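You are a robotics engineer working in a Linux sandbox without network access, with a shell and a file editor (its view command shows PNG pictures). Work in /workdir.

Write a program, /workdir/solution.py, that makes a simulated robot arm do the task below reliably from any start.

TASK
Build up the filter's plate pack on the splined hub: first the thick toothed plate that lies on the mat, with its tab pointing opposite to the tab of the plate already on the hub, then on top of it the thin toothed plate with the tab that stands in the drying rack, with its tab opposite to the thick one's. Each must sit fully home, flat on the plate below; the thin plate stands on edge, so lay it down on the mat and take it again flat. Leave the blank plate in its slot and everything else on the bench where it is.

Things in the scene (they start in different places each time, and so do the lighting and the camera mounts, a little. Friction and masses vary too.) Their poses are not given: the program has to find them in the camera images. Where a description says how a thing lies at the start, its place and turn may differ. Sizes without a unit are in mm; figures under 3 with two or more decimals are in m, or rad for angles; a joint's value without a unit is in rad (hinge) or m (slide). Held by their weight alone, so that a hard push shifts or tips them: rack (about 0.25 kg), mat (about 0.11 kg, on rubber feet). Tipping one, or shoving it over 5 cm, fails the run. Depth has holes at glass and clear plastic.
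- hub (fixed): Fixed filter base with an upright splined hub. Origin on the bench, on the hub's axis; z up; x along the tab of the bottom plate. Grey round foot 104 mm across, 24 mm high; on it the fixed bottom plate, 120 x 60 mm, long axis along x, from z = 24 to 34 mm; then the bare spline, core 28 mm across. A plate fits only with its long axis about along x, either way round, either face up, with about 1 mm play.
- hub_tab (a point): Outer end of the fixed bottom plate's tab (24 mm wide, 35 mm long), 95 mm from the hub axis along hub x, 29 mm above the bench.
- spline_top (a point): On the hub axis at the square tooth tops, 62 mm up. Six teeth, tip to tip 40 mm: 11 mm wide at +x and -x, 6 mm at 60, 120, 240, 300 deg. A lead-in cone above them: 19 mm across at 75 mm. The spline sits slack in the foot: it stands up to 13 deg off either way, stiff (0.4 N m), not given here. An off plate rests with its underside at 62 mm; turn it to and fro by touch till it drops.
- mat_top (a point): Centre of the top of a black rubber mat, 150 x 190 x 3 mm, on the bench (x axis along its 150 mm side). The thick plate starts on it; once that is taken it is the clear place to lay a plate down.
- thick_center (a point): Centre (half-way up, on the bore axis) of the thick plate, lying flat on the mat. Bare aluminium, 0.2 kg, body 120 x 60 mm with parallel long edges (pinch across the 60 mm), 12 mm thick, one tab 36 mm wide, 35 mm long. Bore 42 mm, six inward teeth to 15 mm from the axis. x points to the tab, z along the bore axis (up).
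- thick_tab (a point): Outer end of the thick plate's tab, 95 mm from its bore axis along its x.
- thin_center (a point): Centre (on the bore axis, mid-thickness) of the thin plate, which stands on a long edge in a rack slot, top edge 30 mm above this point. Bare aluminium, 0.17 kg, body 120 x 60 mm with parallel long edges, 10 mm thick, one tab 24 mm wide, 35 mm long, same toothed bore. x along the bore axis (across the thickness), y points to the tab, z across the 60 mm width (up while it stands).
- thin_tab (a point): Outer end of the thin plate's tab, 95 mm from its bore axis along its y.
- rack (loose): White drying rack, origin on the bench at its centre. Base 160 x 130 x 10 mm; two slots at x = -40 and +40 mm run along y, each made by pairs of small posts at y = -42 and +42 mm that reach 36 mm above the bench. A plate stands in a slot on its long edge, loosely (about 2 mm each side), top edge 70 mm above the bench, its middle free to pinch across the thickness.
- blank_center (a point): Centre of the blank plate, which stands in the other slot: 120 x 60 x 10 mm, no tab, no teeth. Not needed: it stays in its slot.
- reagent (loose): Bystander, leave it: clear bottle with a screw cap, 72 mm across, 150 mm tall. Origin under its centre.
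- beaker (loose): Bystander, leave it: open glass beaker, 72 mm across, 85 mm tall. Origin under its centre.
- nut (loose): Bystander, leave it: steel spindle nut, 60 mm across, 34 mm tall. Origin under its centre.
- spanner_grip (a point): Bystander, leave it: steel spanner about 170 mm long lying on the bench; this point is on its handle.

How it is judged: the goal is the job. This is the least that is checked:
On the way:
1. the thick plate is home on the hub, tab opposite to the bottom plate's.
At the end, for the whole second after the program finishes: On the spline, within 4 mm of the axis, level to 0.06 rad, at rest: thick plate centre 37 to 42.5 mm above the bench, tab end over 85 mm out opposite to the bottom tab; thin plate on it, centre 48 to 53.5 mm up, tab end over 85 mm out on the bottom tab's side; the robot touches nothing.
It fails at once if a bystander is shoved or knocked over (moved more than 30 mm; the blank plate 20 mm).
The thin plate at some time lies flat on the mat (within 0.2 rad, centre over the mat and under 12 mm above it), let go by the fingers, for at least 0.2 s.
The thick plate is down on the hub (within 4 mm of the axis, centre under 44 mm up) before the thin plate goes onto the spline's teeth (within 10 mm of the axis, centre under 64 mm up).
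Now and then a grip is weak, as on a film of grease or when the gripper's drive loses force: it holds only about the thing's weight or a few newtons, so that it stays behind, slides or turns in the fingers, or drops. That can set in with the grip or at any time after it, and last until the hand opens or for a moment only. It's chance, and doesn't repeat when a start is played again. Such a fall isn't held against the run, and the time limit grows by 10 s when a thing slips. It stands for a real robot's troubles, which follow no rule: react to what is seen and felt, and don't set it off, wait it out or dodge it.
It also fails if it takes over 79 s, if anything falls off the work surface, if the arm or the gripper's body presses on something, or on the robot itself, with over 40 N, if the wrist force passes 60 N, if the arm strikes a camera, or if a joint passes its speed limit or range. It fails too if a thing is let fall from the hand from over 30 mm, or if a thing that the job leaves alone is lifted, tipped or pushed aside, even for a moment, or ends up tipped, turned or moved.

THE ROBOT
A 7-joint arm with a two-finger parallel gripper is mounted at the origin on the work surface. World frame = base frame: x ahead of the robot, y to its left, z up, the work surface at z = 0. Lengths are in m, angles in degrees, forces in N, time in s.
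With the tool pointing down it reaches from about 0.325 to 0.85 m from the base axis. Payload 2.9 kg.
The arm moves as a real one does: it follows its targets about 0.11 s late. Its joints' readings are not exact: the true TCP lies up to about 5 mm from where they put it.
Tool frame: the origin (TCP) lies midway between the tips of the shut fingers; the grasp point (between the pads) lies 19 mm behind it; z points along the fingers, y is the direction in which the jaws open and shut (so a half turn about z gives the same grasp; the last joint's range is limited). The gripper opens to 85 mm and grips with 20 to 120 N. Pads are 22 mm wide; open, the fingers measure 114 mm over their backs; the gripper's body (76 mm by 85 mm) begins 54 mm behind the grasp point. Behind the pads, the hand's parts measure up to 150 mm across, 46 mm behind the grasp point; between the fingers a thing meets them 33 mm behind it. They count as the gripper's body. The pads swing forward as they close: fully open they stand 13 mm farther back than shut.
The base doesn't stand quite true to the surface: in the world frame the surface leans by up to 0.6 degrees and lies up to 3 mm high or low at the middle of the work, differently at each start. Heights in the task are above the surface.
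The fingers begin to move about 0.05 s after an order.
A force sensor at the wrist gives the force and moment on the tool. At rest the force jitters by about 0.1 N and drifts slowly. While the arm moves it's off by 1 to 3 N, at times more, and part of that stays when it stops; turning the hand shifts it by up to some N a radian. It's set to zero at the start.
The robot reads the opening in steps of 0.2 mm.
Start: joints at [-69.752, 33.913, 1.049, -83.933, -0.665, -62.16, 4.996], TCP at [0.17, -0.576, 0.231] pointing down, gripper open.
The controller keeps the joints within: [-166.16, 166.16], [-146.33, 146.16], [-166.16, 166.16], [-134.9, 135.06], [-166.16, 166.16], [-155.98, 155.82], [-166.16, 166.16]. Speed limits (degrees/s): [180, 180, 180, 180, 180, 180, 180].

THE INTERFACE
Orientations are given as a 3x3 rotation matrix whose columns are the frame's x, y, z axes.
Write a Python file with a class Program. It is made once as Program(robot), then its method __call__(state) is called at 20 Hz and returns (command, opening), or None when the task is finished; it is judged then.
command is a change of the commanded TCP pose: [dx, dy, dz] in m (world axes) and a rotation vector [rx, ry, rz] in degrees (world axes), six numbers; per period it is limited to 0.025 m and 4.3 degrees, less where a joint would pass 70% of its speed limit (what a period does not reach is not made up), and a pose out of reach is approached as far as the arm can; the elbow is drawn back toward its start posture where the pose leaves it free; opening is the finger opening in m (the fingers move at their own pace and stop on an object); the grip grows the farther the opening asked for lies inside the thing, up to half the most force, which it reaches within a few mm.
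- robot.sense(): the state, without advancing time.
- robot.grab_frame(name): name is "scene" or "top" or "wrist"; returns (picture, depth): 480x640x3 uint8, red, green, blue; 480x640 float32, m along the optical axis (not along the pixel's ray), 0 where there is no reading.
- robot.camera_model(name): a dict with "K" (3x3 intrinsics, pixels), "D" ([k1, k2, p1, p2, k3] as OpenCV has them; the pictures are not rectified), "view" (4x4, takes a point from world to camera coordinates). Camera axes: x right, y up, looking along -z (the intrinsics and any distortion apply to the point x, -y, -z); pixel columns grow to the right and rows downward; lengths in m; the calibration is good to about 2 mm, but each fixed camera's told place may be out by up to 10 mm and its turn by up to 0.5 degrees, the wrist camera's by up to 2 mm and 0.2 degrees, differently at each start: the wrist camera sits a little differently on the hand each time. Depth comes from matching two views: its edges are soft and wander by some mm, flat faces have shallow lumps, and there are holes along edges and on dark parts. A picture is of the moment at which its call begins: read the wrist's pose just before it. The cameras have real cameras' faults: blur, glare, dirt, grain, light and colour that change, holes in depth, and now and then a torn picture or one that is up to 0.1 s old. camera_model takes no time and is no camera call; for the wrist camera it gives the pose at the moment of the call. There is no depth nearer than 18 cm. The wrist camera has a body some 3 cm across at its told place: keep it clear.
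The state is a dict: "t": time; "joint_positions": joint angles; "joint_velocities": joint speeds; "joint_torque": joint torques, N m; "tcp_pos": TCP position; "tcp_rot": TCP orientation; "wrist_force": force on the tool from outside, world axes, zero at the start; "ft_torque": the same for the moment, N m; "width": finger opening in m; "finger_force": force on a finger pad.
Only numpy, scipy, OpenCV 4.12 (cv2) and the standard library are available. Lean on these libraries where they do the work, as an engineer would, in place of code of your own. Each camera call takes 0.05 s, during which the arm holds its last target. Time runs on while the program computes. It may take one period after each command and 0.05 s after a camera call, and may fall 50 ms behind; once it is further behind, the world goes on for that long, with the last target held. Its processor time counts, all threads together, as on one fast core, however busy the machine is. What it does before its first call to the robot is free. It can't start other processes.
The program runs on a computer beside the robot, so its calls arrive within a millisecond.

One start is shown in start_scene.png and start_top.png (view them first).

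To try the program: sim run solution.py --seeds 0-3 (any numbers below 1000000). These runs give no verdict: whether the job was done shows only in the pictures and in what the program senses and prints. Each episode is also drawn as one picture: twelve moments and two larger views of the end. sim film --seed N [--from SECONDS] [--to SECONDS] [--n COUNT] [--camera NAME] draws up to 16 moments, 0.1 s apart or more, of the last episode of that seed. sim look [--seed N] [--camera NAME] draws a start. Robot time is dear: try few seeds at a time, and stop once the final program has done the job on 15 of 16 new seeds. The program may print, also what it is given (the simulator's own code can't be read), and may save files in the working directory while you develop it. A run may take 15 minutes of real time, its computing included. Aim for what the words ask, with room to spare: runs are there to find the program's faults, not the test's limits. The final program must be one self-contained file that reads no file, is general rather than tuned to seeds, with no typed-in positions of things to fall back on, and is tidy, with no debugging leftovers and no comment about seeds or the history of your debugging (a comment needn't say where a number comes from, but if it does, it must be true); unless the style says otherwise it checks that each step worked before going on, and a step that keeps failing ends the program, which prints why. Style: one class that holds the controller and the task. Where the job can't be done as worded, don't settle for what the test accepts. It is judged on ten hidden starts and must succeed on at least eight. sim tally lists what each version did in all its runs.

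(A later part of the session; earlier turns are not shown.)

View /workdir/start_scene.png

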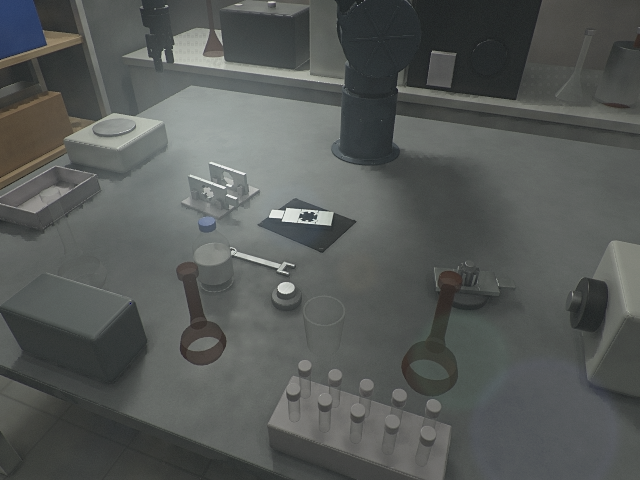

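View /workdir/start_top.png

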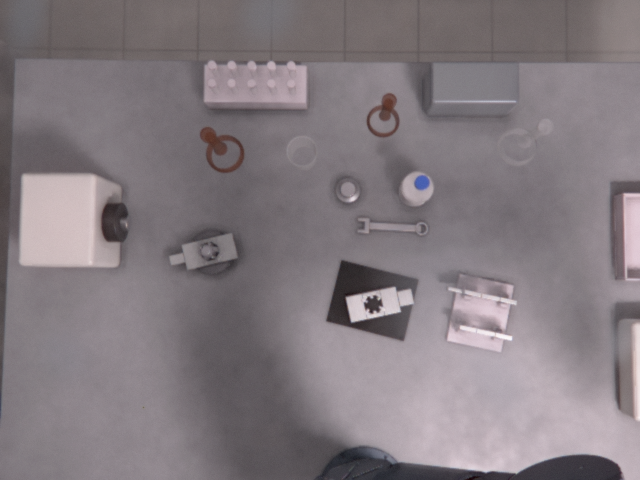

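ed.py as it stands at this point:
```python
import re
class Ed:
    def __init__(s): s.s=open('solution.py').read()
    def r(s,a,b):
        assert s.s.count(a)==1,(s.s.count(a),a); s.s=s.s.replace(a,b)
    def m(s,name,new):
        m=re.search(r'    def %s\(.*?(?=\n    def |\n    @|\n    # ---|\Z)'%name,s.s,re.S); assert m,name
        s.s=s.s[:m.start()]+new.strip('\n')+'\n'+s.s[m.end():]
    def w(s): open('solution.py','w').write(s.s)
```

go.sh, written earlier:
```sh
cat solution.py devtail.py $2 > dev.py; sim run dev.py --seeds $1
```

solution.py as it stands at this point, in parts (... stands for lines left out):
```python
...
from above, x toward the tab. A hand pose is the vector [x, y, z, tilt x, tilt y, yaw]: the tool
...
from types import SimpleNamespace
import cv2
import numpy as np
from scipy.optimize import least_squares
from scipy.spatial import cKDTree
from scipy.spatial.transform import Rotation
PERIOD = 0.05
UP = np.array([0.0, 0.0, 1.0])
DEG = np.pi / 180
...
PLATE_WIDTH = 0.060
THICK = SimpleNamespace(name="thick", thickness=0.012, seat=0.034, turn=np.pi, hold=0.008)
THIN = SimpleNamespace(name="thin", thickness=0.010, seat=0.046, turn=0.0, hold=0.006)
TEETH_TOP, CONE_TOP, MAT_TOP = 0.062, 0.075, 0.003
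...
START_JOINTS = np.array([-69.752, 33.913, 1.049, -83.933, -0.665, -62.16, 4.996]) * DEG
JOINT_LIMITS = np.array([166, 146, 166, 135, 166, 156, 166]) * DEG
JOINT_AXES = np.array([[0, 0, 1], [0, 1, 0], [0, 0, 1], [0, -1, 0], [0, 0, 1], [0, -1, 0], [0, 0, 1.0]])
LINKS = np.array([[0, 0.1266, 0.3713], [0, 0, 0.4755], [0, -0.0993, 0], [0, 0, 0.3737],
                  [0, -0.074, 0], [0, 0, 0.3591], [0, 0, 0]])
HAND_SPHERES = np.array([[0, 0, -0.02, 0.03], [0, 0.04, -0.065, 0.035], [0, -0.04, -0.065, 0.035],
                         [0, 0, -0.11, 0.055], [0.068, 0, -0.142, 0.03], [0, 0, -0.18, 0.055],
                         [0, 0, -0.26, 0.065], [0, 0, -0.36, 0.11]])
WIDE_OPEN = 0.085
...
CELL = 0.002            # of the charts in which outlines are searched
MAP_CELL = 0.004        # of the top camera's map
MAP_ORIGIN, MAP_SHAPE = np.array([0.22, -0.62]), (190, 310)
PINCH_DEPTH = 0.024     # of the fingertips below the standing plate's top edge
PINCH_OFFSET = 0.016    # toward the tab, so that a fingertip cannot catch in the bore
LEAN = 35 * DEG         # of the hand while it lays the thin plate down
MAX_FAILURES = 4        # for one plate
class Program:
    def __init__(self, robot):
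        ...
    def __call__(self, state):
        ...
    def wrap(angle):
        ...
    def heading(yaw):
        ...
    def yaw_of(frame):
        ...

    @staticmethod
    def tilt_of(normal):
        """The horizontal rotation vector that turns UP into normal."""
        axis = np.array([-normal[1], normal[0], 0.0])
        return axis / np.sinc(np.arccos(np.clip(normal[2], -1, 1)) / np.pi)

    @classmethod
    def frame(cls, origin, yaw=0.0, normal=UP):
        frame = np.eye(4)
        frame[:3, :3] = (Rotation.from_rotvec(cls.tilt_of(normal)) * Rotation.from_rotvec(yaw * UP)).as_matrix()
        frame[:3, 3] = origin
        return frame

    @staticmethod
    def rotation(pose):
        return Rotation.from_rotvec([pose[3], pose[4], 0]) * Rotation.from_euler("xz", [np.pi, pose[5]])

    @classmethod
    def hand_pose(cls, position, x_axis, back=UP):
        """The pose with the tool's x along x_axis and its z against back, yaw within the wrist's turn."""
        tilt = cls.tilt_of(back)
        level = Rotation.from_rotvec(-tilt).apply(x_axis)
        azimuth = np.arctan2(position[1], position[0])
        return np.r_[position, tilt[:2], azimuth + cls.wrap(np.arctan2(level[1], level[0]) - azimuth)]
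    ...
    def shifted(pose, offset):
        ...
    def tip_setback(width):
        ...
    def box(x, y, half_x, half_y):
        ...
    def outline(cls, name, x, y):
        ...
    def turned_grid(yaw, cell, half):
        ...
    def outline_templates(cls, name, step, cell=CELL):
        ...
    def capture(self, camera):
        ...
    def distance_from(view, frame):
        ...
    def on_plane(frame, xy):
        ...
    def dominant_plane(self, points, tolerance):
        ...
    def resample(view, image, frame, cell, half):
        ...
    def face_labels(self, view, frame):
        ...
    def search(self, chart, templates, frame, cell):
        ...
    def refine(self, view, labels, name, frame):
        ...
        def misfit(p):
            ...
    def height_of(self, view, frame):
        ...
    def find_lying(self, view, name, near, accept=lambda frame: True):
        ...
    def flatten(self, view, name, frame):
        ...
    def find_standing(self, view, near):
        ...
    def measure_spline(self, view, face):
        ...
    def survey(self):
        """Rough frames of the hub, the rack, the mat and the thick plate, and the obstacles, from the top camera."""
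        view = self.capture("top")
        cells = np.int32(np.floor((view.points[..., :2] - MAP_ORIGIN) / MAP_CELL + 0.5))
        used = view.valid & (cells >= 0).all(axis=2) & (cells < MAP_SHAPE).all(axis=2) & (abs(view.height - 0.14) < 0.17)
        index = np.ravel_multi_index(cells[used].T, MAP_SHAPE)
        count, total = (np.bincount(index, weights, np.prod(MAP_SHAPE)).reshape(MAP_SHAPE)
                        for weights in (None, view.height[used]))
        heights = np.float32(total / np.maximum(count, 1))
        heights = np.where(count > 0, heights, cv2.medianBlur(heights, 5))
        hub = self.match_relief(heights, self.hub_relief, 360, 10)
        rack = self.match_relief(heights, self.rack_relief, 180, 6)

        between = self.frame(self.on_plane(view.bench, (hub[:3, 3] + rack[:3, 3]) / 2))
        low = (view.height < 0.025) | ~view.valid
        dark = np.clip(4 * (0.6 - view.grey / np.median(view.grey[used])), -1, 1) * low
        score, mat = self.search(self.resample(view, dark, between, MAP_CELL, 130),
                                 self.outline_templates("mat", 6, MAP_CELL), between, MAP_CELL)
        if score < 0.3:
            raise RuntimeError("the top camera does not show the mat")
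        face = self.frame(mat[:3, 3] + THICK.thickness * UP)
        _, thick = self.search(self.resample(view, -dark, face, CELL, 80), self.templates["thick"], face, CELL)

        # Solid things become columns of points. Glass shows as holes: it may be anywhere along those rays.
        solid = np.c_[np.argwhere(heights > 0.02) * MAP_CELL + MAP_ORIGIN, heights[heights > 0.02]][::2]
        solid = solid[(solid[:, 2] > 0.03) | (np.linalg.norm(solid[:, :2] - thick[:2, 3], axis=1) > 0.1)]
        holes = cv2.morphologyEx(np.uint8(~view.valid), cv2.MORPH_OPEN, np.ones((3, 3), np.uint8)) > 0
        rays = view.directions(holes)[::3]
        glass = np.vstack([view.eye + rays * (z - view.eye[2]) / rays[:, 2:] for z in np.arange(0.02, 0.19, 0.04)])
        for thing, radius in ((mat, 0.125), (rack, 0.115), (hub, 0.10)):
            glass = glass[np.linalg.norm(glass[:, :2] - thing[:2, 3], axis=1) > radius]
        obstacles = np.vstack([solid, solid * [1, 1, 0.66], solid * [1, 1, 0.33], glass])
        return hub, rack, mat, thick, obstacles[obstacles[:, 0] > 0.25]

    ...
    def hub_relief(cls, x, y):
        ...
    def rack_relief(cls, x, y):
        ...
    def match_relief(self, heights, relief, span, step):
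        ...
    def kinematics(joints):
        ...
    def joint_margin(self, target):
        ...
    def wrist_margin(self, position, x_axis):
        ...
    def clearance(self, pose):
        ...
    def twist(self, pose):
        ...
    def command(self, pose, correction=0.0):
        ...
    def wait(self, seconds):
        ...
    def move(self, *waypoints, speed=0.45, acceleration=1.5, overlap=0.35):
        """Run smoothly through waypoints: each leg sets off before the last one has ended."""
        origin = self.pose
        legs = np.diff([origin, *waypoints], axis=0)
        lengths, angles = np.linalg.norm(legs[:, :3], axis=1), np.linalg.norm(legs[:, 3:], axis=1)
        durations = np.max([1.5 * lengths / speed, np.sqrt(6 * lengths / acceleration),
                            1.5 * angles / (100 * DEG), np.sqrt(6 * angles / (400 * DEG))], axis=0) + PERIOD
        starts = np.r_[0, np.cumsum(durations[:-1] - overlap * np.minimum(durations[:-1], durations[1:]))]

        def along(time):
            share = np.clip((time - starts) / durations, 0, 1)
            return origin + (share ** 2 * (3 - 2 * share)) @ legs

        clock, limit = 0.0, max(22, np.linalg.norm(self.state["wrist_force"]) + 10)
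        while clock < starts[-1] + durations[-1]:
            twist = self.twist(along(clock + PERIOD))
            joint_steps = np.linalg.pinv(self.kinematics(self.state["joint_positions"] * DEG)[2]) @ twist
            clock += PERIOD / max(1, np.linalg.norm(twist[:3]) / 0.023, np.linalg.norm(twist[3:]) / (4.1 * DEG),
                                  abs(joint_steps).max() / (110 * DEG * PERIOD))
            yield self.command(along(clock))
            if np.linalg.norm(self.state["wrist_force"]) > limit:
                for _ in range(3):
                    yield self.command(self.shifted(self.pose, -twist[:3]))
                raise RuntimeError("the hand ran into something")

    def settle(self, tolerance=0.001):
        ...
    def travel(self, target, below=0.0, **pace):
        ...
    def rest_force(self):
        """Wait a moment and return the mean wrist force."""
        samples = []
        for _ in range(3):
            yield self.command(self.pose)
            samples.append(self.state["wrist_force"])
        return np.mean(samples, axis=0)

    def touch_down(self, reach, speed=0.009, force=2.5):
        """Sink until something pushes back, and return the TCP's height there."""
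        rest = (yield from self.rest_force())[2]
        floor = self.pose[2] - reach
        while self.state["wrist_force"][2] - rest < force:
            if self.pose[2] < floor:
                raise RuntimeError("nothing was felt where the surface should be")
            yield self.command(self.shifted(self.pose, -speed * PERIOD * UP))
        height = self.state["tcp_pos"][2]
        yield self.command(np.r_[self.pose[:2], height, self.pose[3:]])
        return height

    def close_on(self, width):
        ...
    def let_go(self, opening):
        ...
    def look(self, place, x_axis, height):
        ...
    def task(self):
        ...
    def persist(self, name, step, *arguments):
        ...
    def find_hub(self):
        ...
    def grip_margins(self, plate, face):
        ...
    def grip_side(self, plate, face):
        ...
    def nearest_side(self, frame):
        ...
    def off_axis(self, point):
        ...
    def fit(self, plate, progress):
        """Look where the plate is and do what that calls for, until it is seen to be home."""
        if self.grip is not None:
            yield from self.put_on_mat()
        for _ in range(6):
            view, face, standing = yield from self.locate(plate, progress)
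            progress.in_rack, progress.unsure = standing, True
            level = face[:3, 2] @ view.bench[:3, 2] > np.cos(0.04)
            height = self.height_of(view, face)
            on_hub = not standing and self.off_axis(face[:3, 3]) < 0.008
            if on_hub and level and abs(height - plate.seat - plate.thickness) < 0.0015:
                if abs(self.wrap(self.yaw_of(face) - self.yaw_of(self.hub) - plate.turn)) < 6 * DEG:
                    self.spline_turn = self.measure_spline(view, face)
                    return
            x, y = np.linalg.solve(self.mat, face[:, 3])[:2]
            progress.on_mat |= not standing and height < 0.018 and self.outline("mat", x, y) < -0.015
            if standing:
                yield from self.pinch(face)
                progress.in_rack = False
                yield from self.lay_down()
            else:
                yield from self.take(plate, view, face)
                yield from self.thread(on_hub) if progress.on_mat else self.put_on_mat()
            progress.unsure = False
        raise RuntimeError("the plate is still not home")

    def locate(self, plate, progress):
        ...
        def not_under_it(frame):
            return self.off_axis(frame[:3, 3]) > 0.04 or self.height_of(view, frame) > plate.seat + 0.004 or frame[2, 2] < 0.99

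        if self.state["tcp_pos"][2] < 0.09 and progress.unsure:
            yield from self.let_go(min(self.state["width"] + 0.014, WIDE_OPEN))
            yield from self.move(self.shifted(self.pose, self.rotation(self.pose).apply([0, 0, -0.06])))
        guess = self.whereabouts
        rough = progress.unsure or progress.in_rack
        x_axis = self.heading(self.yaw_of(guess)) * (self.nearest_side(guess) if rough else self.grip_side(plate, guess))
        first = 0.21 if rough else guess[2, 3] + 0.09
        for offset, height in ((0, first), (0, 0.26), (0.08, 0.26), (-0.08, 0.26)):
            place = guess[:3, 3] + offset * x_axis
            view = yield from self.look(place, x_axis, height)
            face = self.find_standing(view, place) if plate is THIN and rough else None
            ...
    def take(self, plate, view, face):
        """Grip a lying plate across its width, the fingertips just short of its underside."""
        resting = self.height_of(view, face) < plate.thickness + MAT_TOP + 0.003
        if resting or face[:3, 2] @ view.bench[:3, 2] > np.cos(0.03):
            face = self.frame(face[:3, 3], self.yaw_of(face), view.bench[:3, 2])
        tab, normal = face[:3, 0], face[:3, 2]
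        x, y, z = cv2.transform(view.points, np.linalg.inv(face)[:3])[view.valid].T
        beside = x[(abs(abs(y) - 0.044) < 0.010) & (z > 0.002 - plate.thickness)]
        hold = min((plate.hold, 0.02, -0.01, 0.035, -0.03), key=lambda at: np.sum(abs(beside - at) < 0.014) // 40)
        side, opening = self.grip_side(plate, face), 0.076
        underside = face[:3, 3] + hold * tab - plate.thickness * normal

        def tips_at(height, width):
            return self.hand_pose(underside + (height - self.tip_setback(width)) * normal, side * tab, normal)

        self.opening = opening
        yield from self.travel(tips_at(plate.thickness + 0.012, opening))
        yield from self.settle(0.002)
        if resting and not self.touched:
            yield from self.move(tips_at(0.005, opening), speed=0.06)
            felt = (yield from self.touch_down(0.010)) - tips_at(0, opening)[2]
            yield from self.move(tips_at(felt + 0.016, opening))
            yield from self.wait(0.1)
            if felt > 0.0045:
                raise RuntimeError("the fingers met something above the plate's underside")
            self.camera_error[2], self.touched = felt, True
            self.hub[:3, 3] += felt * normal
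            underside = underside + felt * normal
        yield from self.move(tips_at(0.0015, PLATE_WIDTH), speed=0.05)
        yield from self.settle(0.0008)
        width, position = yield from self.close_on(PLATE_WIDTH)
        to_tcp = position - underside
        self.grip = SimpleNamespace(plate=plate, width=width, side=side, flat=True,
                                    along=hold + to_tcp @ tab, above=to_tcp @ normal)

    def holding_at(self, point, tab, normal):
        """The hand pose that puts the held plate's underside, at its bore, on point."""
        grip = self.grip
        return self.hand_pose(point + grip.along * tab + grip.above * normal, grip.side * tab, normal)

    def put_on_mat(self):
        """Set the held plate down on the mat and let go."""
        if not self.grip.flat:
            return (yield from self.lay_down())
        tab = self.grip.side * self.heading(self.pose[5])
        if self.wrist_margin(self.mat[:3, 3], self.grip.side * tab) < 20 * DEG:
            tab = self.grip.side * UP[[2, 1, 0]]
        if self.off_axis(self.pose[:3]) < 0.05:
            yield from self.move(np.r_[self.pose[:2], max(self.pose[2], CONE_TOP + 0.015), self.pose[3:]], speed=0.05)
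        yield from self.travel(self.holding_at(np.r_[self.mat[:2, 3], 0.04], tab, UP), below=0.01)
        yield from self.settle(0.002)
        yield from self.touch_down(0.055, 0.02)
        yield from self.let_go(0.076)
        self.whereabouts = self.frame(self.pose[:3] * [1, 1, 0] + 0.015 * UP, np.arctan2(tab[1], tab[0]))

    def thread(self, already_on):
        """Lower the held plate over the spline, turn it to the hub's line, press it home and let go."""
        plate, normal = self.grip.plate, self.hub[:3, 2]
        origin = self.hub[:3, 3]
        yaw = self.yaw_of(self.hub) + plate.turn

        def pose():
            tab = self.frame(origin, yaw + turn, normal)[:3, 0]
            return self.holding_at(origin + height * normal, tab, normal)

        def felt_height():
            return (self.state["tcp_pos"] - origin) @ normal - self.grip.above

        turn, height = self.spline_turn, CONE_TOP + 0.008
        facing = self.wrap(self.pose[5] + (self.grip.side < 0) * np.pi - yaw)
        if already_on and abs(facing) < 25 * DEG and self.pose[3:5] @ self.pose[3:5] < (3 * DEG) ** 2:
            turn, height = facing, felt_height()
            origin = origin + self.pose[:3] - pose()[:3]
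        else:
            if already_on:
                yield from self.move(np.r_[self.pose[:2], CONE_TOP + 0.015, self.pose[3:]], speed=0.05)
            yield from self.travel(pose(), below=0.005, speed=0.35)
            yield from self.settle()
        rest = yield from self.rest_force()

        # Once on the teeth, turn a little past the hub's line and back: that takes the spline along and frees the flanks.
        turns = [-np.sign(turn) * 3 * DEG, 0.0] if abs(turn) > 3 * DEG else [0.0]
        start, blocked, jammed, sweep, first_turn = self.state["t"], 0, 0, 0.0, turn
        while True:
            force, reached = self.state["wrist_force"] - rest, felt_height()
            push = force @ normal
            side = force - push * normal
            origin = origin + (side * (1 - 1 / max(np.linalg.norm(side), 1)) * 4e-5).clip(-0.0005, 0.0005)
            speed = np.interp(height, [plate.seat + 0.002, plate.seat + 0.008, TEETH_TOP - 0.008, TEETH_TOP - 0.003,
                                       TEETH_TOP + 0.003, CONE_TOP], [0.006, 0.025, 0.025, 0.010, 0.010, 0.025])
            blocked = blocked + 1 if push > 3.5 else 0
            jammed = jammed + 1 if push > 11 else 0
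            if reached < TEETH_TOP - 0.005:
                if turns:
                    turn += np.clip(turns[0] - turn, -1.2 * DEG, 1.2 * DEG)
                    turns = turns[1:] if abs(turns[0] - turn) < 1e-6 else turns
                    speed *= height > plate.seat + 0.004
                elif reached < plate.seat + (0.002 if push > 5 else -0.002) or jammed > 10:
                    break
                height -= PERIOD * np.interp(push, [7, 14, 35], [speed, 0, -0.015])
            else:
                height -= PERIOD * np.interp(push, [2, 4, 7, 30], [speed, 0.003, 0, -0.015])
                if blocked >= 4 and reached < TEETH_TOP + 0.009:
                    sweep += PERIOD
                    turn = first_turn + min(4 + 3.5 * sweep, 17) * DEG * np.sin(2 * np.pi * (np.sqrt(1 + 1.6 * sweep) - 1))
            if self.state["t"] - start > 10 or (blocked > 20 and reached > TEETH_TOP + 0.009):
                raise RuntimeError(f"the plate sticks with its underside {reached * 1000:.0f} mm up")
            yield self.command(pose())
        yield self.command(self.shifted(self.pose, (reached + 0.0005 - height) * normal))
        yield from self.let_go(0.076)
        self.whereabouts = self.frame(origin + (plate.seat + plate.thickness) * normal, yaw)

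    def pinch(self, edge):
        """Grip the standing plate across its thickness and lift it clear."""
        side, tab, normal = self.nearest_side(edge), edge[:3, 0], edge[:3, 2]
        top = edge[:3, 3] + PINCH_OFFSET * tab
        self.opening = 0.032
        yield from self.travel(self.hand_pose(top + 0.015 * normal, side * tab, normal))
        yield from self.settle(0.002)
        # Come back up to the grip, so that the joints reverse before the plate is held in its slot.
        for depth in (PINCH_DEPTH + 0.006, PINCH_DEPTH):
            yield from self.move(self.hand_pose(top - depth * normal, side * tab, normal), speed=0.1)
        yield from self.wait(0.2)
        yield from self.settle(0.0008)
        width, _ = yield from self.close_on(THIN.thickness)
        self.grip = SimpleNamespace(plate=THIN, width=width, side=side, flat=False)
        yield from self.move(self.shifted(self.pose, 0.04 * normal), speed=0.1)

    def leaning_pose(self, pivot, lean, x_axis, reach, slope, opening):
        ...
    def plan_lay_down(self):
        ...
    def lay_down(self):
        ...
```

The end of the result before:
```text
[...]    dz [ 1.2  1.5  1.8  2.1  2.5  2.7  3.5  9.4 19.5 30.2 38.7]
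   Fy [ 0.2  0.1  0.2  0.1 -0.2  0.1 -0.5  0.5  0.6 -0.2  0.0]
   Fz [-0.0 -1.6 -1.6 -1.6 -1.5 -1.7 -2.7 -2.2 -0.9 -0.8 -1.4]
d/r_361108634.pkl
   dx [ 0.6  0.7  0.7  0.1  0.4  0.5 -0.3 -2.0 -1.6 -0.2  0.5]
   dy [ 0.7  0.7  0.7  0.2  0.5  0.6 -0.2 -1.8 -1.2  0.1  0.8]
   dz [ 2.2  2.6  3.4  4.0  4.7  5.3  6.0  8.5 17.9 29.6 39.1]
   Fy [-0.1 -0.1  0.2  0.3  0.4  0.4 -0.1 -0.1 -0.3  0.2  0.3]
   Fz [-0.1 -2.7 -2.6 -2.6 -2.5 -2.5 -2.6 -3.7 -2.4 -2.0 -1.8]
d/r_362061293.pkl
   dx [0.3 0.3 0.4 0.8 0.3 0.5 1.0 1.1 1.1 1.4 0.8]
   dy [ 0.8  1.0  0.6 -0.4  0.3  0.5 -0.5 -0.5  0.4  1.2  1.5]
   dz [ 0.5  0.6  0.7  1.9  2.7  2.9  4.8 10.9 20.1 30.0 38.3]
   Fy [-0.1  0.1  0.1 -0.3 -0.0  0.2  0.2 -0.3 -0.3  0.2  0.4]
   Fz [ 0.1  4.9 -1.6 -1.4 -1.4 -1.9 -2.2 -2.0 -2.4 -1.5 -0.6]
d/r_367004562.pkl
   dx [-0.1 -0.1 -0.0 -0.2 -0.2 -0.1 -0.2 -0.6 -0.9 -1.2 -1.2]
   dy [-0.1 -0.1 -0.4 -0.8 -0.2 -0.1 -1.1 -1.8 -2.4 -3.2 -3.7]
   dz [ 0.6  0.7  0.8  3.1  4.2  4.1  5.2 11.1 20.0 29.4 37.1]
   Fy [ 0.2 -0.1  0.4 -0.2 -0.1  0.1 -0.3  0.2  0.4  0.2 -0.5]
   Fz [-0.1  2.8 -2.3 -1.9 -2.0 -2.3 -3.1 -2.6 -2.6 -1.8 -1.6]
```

```bash
cd /workdir; python3 - <<'E'
from ed import Ed
e=Ed()
e.r('''clock, limit = 0.0, max(22, np.linalg.norm(self.state["wrist_force"]) + 10)''','''clock = 0.0''')
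e.r('''            if np.linalg.norm(self.state["wrist_force"]) > limit:
                for _ in range(3):
                    yield self.command(self.shifted(self.pose, -twist[:3]))
                raise''','''            force = self.state["wrist_force"]
            if force @ twist[:3] < -15 * np.linalg.norm(twist[:3]):
                away = self.state["tcp_pos"] + 0.008 * force / np.linalg.norm(force)
                for _ in range(6):
                    yield self.command(self.shifted(self.pose, (away - self.pose[:3]).clip(-0.013, 0.013)))
                raise''')
e.r("def touch_down(self, reach, speed=0.009, force=2.5):","def touch_down(self, reach, speed):")
e.r('''[2] - rest < force:''','''[2] - rest < 2.5:''')
e.r("self.touch_down(0.010))","self.touch_down(0.010, 0.006))")
e.r("yield from self.move(tips_at(0.005, opening), speed=0.06)","yield from self.move(tips_at(0.0045, opening), speed=0.06)")
e.r("if felt > 0.0045:","if felt > 0.005:")
e.r("0.04 * normal), speed=0.1)","0.03 * normal), speed=0.06)")
a=e.s.index("        # Solid things become"); b=e.s.index("    @classmethod\n    def hub_relief")
e.s=e.s[:a]+'''        # Obstacles are columns of points. Glass shows only as holes in the depth and is taken to be tall.
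        solid = np.c_[np.argwhere(heights > 0.02) * MAP_CELL + MAP_ORIGIN, heights[heights > 0.02]][::2]
        solid = solid[(solid[:, 2] > 0.03) | (np.linalg.norm(solid[:, :2] - thick[:2, 3], axis=1) > 0.1)]
        holes = cv2.morphologyEx(np.uint8(~view.valid), cv2.MORPH_OPEN, np.ones((3, 3), np.uint8)) > 0
        rays = view.directions(holes)[::3]
        glass = view.eye - rays * view.eye[2] / rays[:, 2:] + GLASS_HEIGHT * UP
        for thing, radius in ((mat, 0.13), (rack, 0.13), (hub, 0.115)):
            glass = glass[np.linalg.norm(glass[:, :2] - thing[:2, 3], axis=1) > radius]
        tops = np.vstack([solid, glass])
        tops = tops[tops[:, 0] > 0.25]
        return hub, rack, mat, thick, np.vstack([tops * [1, 1, share] for share in (0.25, 0.5, 0.75, 1)])

'''+e.s[b:]
e.r("LEAN = 35","GLASS_HEIGHT = 0.18\nLEAN = 35")
e.r('''            face = self.find_standing(view, place) if plate is THIN and rough else None''','''            face = self.find_standing(view, place) if plate is THIN and height > 0.2 else None''')
e.r('''                                    along=hold + to_tcp @ tab, above=to_tcp @ normal)
''','''                                    along=hold + to_tcp @ tab, above=to_tcp @ normal)
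        if normal[2] < np.cos(3 * DEG):
            clear = np.r_[self.pose[:2], CONE_TOP + 0.02 + 0.1 * np.linalg.norm(normal[:2]), self.pose[3:]]
            yield from self.move(clear, speed=0.08)
            yield from self.move(clear * [1, 1, 1, 0, 0, 1])
''')
e.r('''        if already_on and abs(facing) < 25 * DEG and self.pose[3:5] @ self.pose[3:5] < (3 * DEG) ** 2:
            turn, height = facing, felt_height()
            origin = origin + self.pose[:3] - pose()[:3]
        else:
            if already_on:
                yield from self.move(np.r_[self.pose[:2], CONE_TOP + 0.015, self.pose[3:]], speed=0.05)
''','''        if self.on_spline() and abs(facing) < 25 * DEG:
            turn, height = facing, felt_height()
            origin = origin + self.pose[:3] - pose()[:3]
        else:
            yield from self.leave_spline()
''')
e.r('''        if self.off_axis(self.pose[:3]) < 0.05:
            yield from self.move(np.r_[self.pose[:2], max(self.pose[2], CONE_TOP + 0.015), self.pose[3:]], speed=0.05)
''','''        yield from self.leave_spline()
''')
e.r('''    def put_on_mat(self):''','''    def on_spline(self):
        """Whether the held plate's bore is round the spline or its cone."""
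        bore = self.pose[:3] - self.grip.along * self.grip.side * self.heading(self.pose[5])
        return self.off_axis(bore) < 0.010 and bore[2] - self.grip.above - self.hub[2, 3] < CONE_TOP

    def leave_spline(self):
        if self.on_spline():
            yield from self.move(np.r_[self.pose[:2], self.hub[2, 3] + CONE_TOP + 0.010, self.pose[3:]], speed=0.05)

    def put_on_mat(self):''')
e.r("def thread(self, already_on):","def thread(self):")
e.r("yield from self.thread(on_hub) if progress.on_mat else self.put_on_mat()","yield from (self.thread() if progress.on_mat else self.put_on_mat())")
e.r("tab = self.grip.side * UP[[2, 1, 0]]","tab = self.grip.side * self.heading(0)")
e.w()
E
cat > injtail.py <<'E'

    def inject(s,c,k,st):
        import os
        if not hasattr(s,'mode'):
            M=open('modes.txt').read().split(); s.mode=None; s.t0=None
            for i,m in enumerate(M):
                try: os.close(os.open(f'd/lock{i}',os.O_CREAT|os.O_EXCL)); s.mode=m; break
                except FileExistsError: pass
            print('MODE',s.mode)
        g=s.grip; p=st['tcp_pos']
        if s.t0 is None and g is not None and c is not None:
            dh=np.linalg.norm(p[:2]-s.hub[:2,3]); dm=np.linalg.norm(p[:2]-s.mat[:2,3]); dr=np.linalg.norm(p[:2]-s.layout[1][:2,3])
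            thick=g.plate is THICK; pin=not g.flat; thin=g.flat and not thick
            go={'tmid':thick and dm>.12,'tnear':thick and dh<.085,'tnear2':thick and dh<.045,'tover':thick and 'settle' in k and 'thread' in k,
                'plift':pin and p[2]>.09,'pedge':pin and dr>.085 and p[2]>.1,'pmid':pin and dr>.2,'ptilt':pin and np.linalg.norm(s.pose[3:5])>.3,
                'nnear':thin and dh<.06,'nover':thin and 'settle' in k and 'thread' in k}[s.mode]
            if go: s.t0=st['t']; s.w=g.width+.005; print(f' <<INJECT {s.t0:.1f}>>',end='')
        if c is not None and s.t0 is not None and st['t']<s.t0+.25: return c[0],s.w
        return c
E
rm -f d/lock*; echo tmid tnear tnear2 tover > modes.txt; sh go.sh 14-17 injtail.py
```

```text
seed 14: ran (50.34 s, 1.04 s of it while the program computed)
  peaks (forces smoothed over 0.04 s; joint_speed as a share of its limit): {'wrist_N': 20.12, 'joint_speed': 0.45}
  printed:
      [0.0] ['look']MODE tmid
    
       lying [423.1, 215.0, 31.3, 118.2, 0.3] 34.0 cam [0. 0. 0.]
       lying [426.1, 217.0, 31.9, 118.4, 0.5] 34.0 cam [0. 0. 0.] spline 4.5  [5.3] ['locate']
       lying [496.3, 40.4, 14.2, -87.6, 0.5] 15.4 cam [-1.9 -1.7  0. ]  [6.8] ['take']  [11.4] ['thread'] <<INJECT 12.6>> <<WEAK 12.72 0 z100>>13.0 s, fitting the thick plate: the plate slipped out of the fingers
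      [13.0] [] <<ok 13.03 0 z87>>  [13.1] ['locate']
       lying [380.2, 101.8, 12.9, -38.5, 2.9] 14.7 cam [-1.9 -1.7  0.5]  [15.0] ['take']  [18.4] ['thread']  [24.1] ['locate']
       lying [425.6, 215.5, 44.2, -61.4, 0.5] 46.0 cam [-1.9 -1.7  0.5] spline 3.5
       standing [449.8, -239.9, 69.9, 108.3, 0.3]  [27.6] ['pinch'] lean [0.71 0.71 0.  ] clear 0.055 margin 29  [31.7] ['lay_down']  [38.7] ['locate']
       lying [490.0, 32.9, 12.4, 136.2, 0.4] 13.4 cam [-1.9 -1.7  0.5]  [39.9] ['take']  [42.4] ['thread']  [47.6] ['locate']
       lying [425.2, 215.1, 54.2, 118.5, 0.4] 56.0 cam [-1.9 -1.7  0.5] spline 3.5Both plates are home.
      [48.9] []
    ID 535574834
seed 15: ran (57.05 s, 0.9 s of it while the program computed)
  peaks (forces smoothed over 0.04 s; joint_speed as a share of its limit): {'wrist_N': 15.89, 'joint_speed': 0.41}
  printed:
      [0.0] ['look']MODE tnear2
    
       lying [474.9, -338.6, 26.0, 52.9, 0.6] 34.2 cam [0. 0. 0.]
       lying [477.9, -343.2, 26.4, 53.0, 0.4] 34.2 cam [0. 0. 0.] spline 6.6  [4.6] ['locate']
       lying [621.3, 125.8, 11.2, -90.4, 0.5] 15.5 cam [-1.8 -3.4  0. ]  [6.8] ['take']  [11.5] ['thread'] <<INJECT 13.8>> <<WEAK 13.93 0 z108>>14.2 s, fitting the thick plate: the plate slipped out of the fingers
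      [14.2] [] <<ok 14.23 0 z99>>  [14.3] ['locate']
       lying [383.9, -281.6, 5.1, -114.1, 0.6] 12.1 cam [-1.8 -3.4  1.2]  [15.6] ['take']  [19.4] ['thread']  [24.9] ['locate']
       lying [474.6, -342.2, 39.3, -126.5, 0.5] 46.2 cam [-1.8 -3.4  1.2] spline 3.9
       standing [508.0, 399.6, 68.3, 118.7, 0.6]  [29.4] ['pinch'] lean [ 0.5  -0.87  0.  ] clear 0.046 margin 26  [33.7] ['lay_down']  [41.2] ['locate']
       lying [589.7, 142.9, 10.1, 28.8, 0.5] 13.4 cam [-1.8 -3.4  1.2]  [44.6] ['take']  [47.0] ['thread']  [54.3] ['locate']
       lying [474.9, -342.6, 49.2, 53.3, 0.4] 56.3 cam [-1.8 -3.4  1.2] spline 3.4Both plates are home.
      [55.6] []
    ID 535720962
seed 16: ran (44.5 s, 0.85 s of it while the program computed)
  peaks (forces smoothed over 0.04 s; joint_speed as a share of its limit): {'wrist_N': 13.69, 'joint_speed': 0.56}
  printed:
      [0.0] ['look']MODE tover
    
       lying [467.9, 260.2, 35.5, 77.2, 0.5] 34.0 cam [0. 0. 0.]
       lying [468.2, 256.0, 35.4, 77.4, 0.5] 34.0 cam [0. 0. 0.] spline -2.6  [5.8] ['locate']
       lying [592.2, -99.9, 17.9, -120.3, 0.5] 15.3 cam [-2.6 -1.5  0. ]  [7.7] ['take']  [12.3] ['thread'] <<INJECT 14.6>> <<WEAK 14.71 0 z81>>15.0 s, fitting the thick plate: the plate slipped out of the fingers
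      [15.0] [] <<ok 15.01 0 z80>>  [15.1] ['locate']
       lying [470.1, 259.1, 47.6, -104.6, 0.6] 45.9 cam [-2.6 -1.5  0. ] spline -2.8
       standing [397.4, -398.0, 74.3, 101.7, 0.3]  [19.7] ['pinch'] lean [1. 0. 0.] clear 0.036 margin 30  [24.4] ['lay_down']  [31.3] ['locate']
       lying [546.9, -122.5, 16.3, 91.0, 0.5] 13.3 cam [-2.6 -1.5  0. ]  [32.5] ['take']  [35.3] ['thread']  [41.8] ['locate']
       lying [470.2, 258.1, 57.7, 77.3, 0.6] 56.0 cam [-2.6 -1.5  0. ] spline -2.8Both plates are home.
      [43.0] []
    ID 535766184
seed 17: ran (55.71 s, 1.01 s of it while the program computed)
  peaks (forces smoothed over 0.04 s; joint_speed as a share of its limit): {'wrist_N': 23.4, 'joint_speed': 0.48}
  printed:
      [0.0] ['look']MODE tnear
    
       lying [541.5, -290.5, 31.9, 78.9, 0.4] 33.9 cam [0. 0. 0.]
       lying [543.0, -292.6, 32.3, 78.8, 0.4] 33.9 cam [0. 0. 0.] spline -3.7  [4.8] ['locate']
       lying [428.2, -127.6, 15.3, -117.5, 0.4] 15.3 cam [ 0.  -1.8  0. ]  [6.4] ['take']11.4 s, fitting the thick plate: the grip is weak
      [11.4] []  [11.5] ['locate']
       lying [427.7, -127.0, 14.3, -117.5, 0.4] 15.3 cam [ 0.  -1.8 -1. ]  [13.7] ['take']  [16.5] ['thread'] <<INJECT 17.6>> <<WEAK 17.70 0 z105>>18.0 s, fitting the thick plate: the plate slipped out of the fingers
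      [18.0] [] <<ok 18.00 0 z98>>  [18.1] ['locate']
       lying [433.0, -269.1, 11.4, -117.9, 4.0] 13.8 cam [ 0.  -1.8 -1. ]  [19.4] ['take']  [22.3] ['thread']  [27.8] ['locate']
       lying [540.6, -291.9, 43.0, -102.1, 0.5] 45.8 cam [ 0.  -1.8 -1. ] spline -3.8
       standing [441.3, 297.9, 71.6, 113.6, 0.4]  [31.9] ['pinch'] lean [1. 0. 0.] clear 0.052 margin 32  [36.2] ['lay_down'] <<WEAK 37.64 26 z131>> <<ok 37.74 65 z131>>  [43.5] ['locate']
       lying [380.1, -132.6, 12.1, 89.9, 0.4] 13.3 cam [ 0.  -1.8 -1. ]  [44.7] ['take']  [47.6] ['thread']  [53.0] ['locate']
       lying [540.5, -292.2, 53.0, 77.8, 0.5] 55.8 cam [ 0.  -1.8 -1. ] spline -3.6Both plates are home.
      [54.3] []
    ID 535574869
seed 14 drawn, picture: /workdir/pics/film_39_14.png
seed 15 drawn, picture: /workdir/pics/film_39_15.png
seed 16 drawn, picture: /workdir/pics/film_39_16.png
seed 17 drawn, picture: /workdir/pics/film_39_17.png
4 run
```

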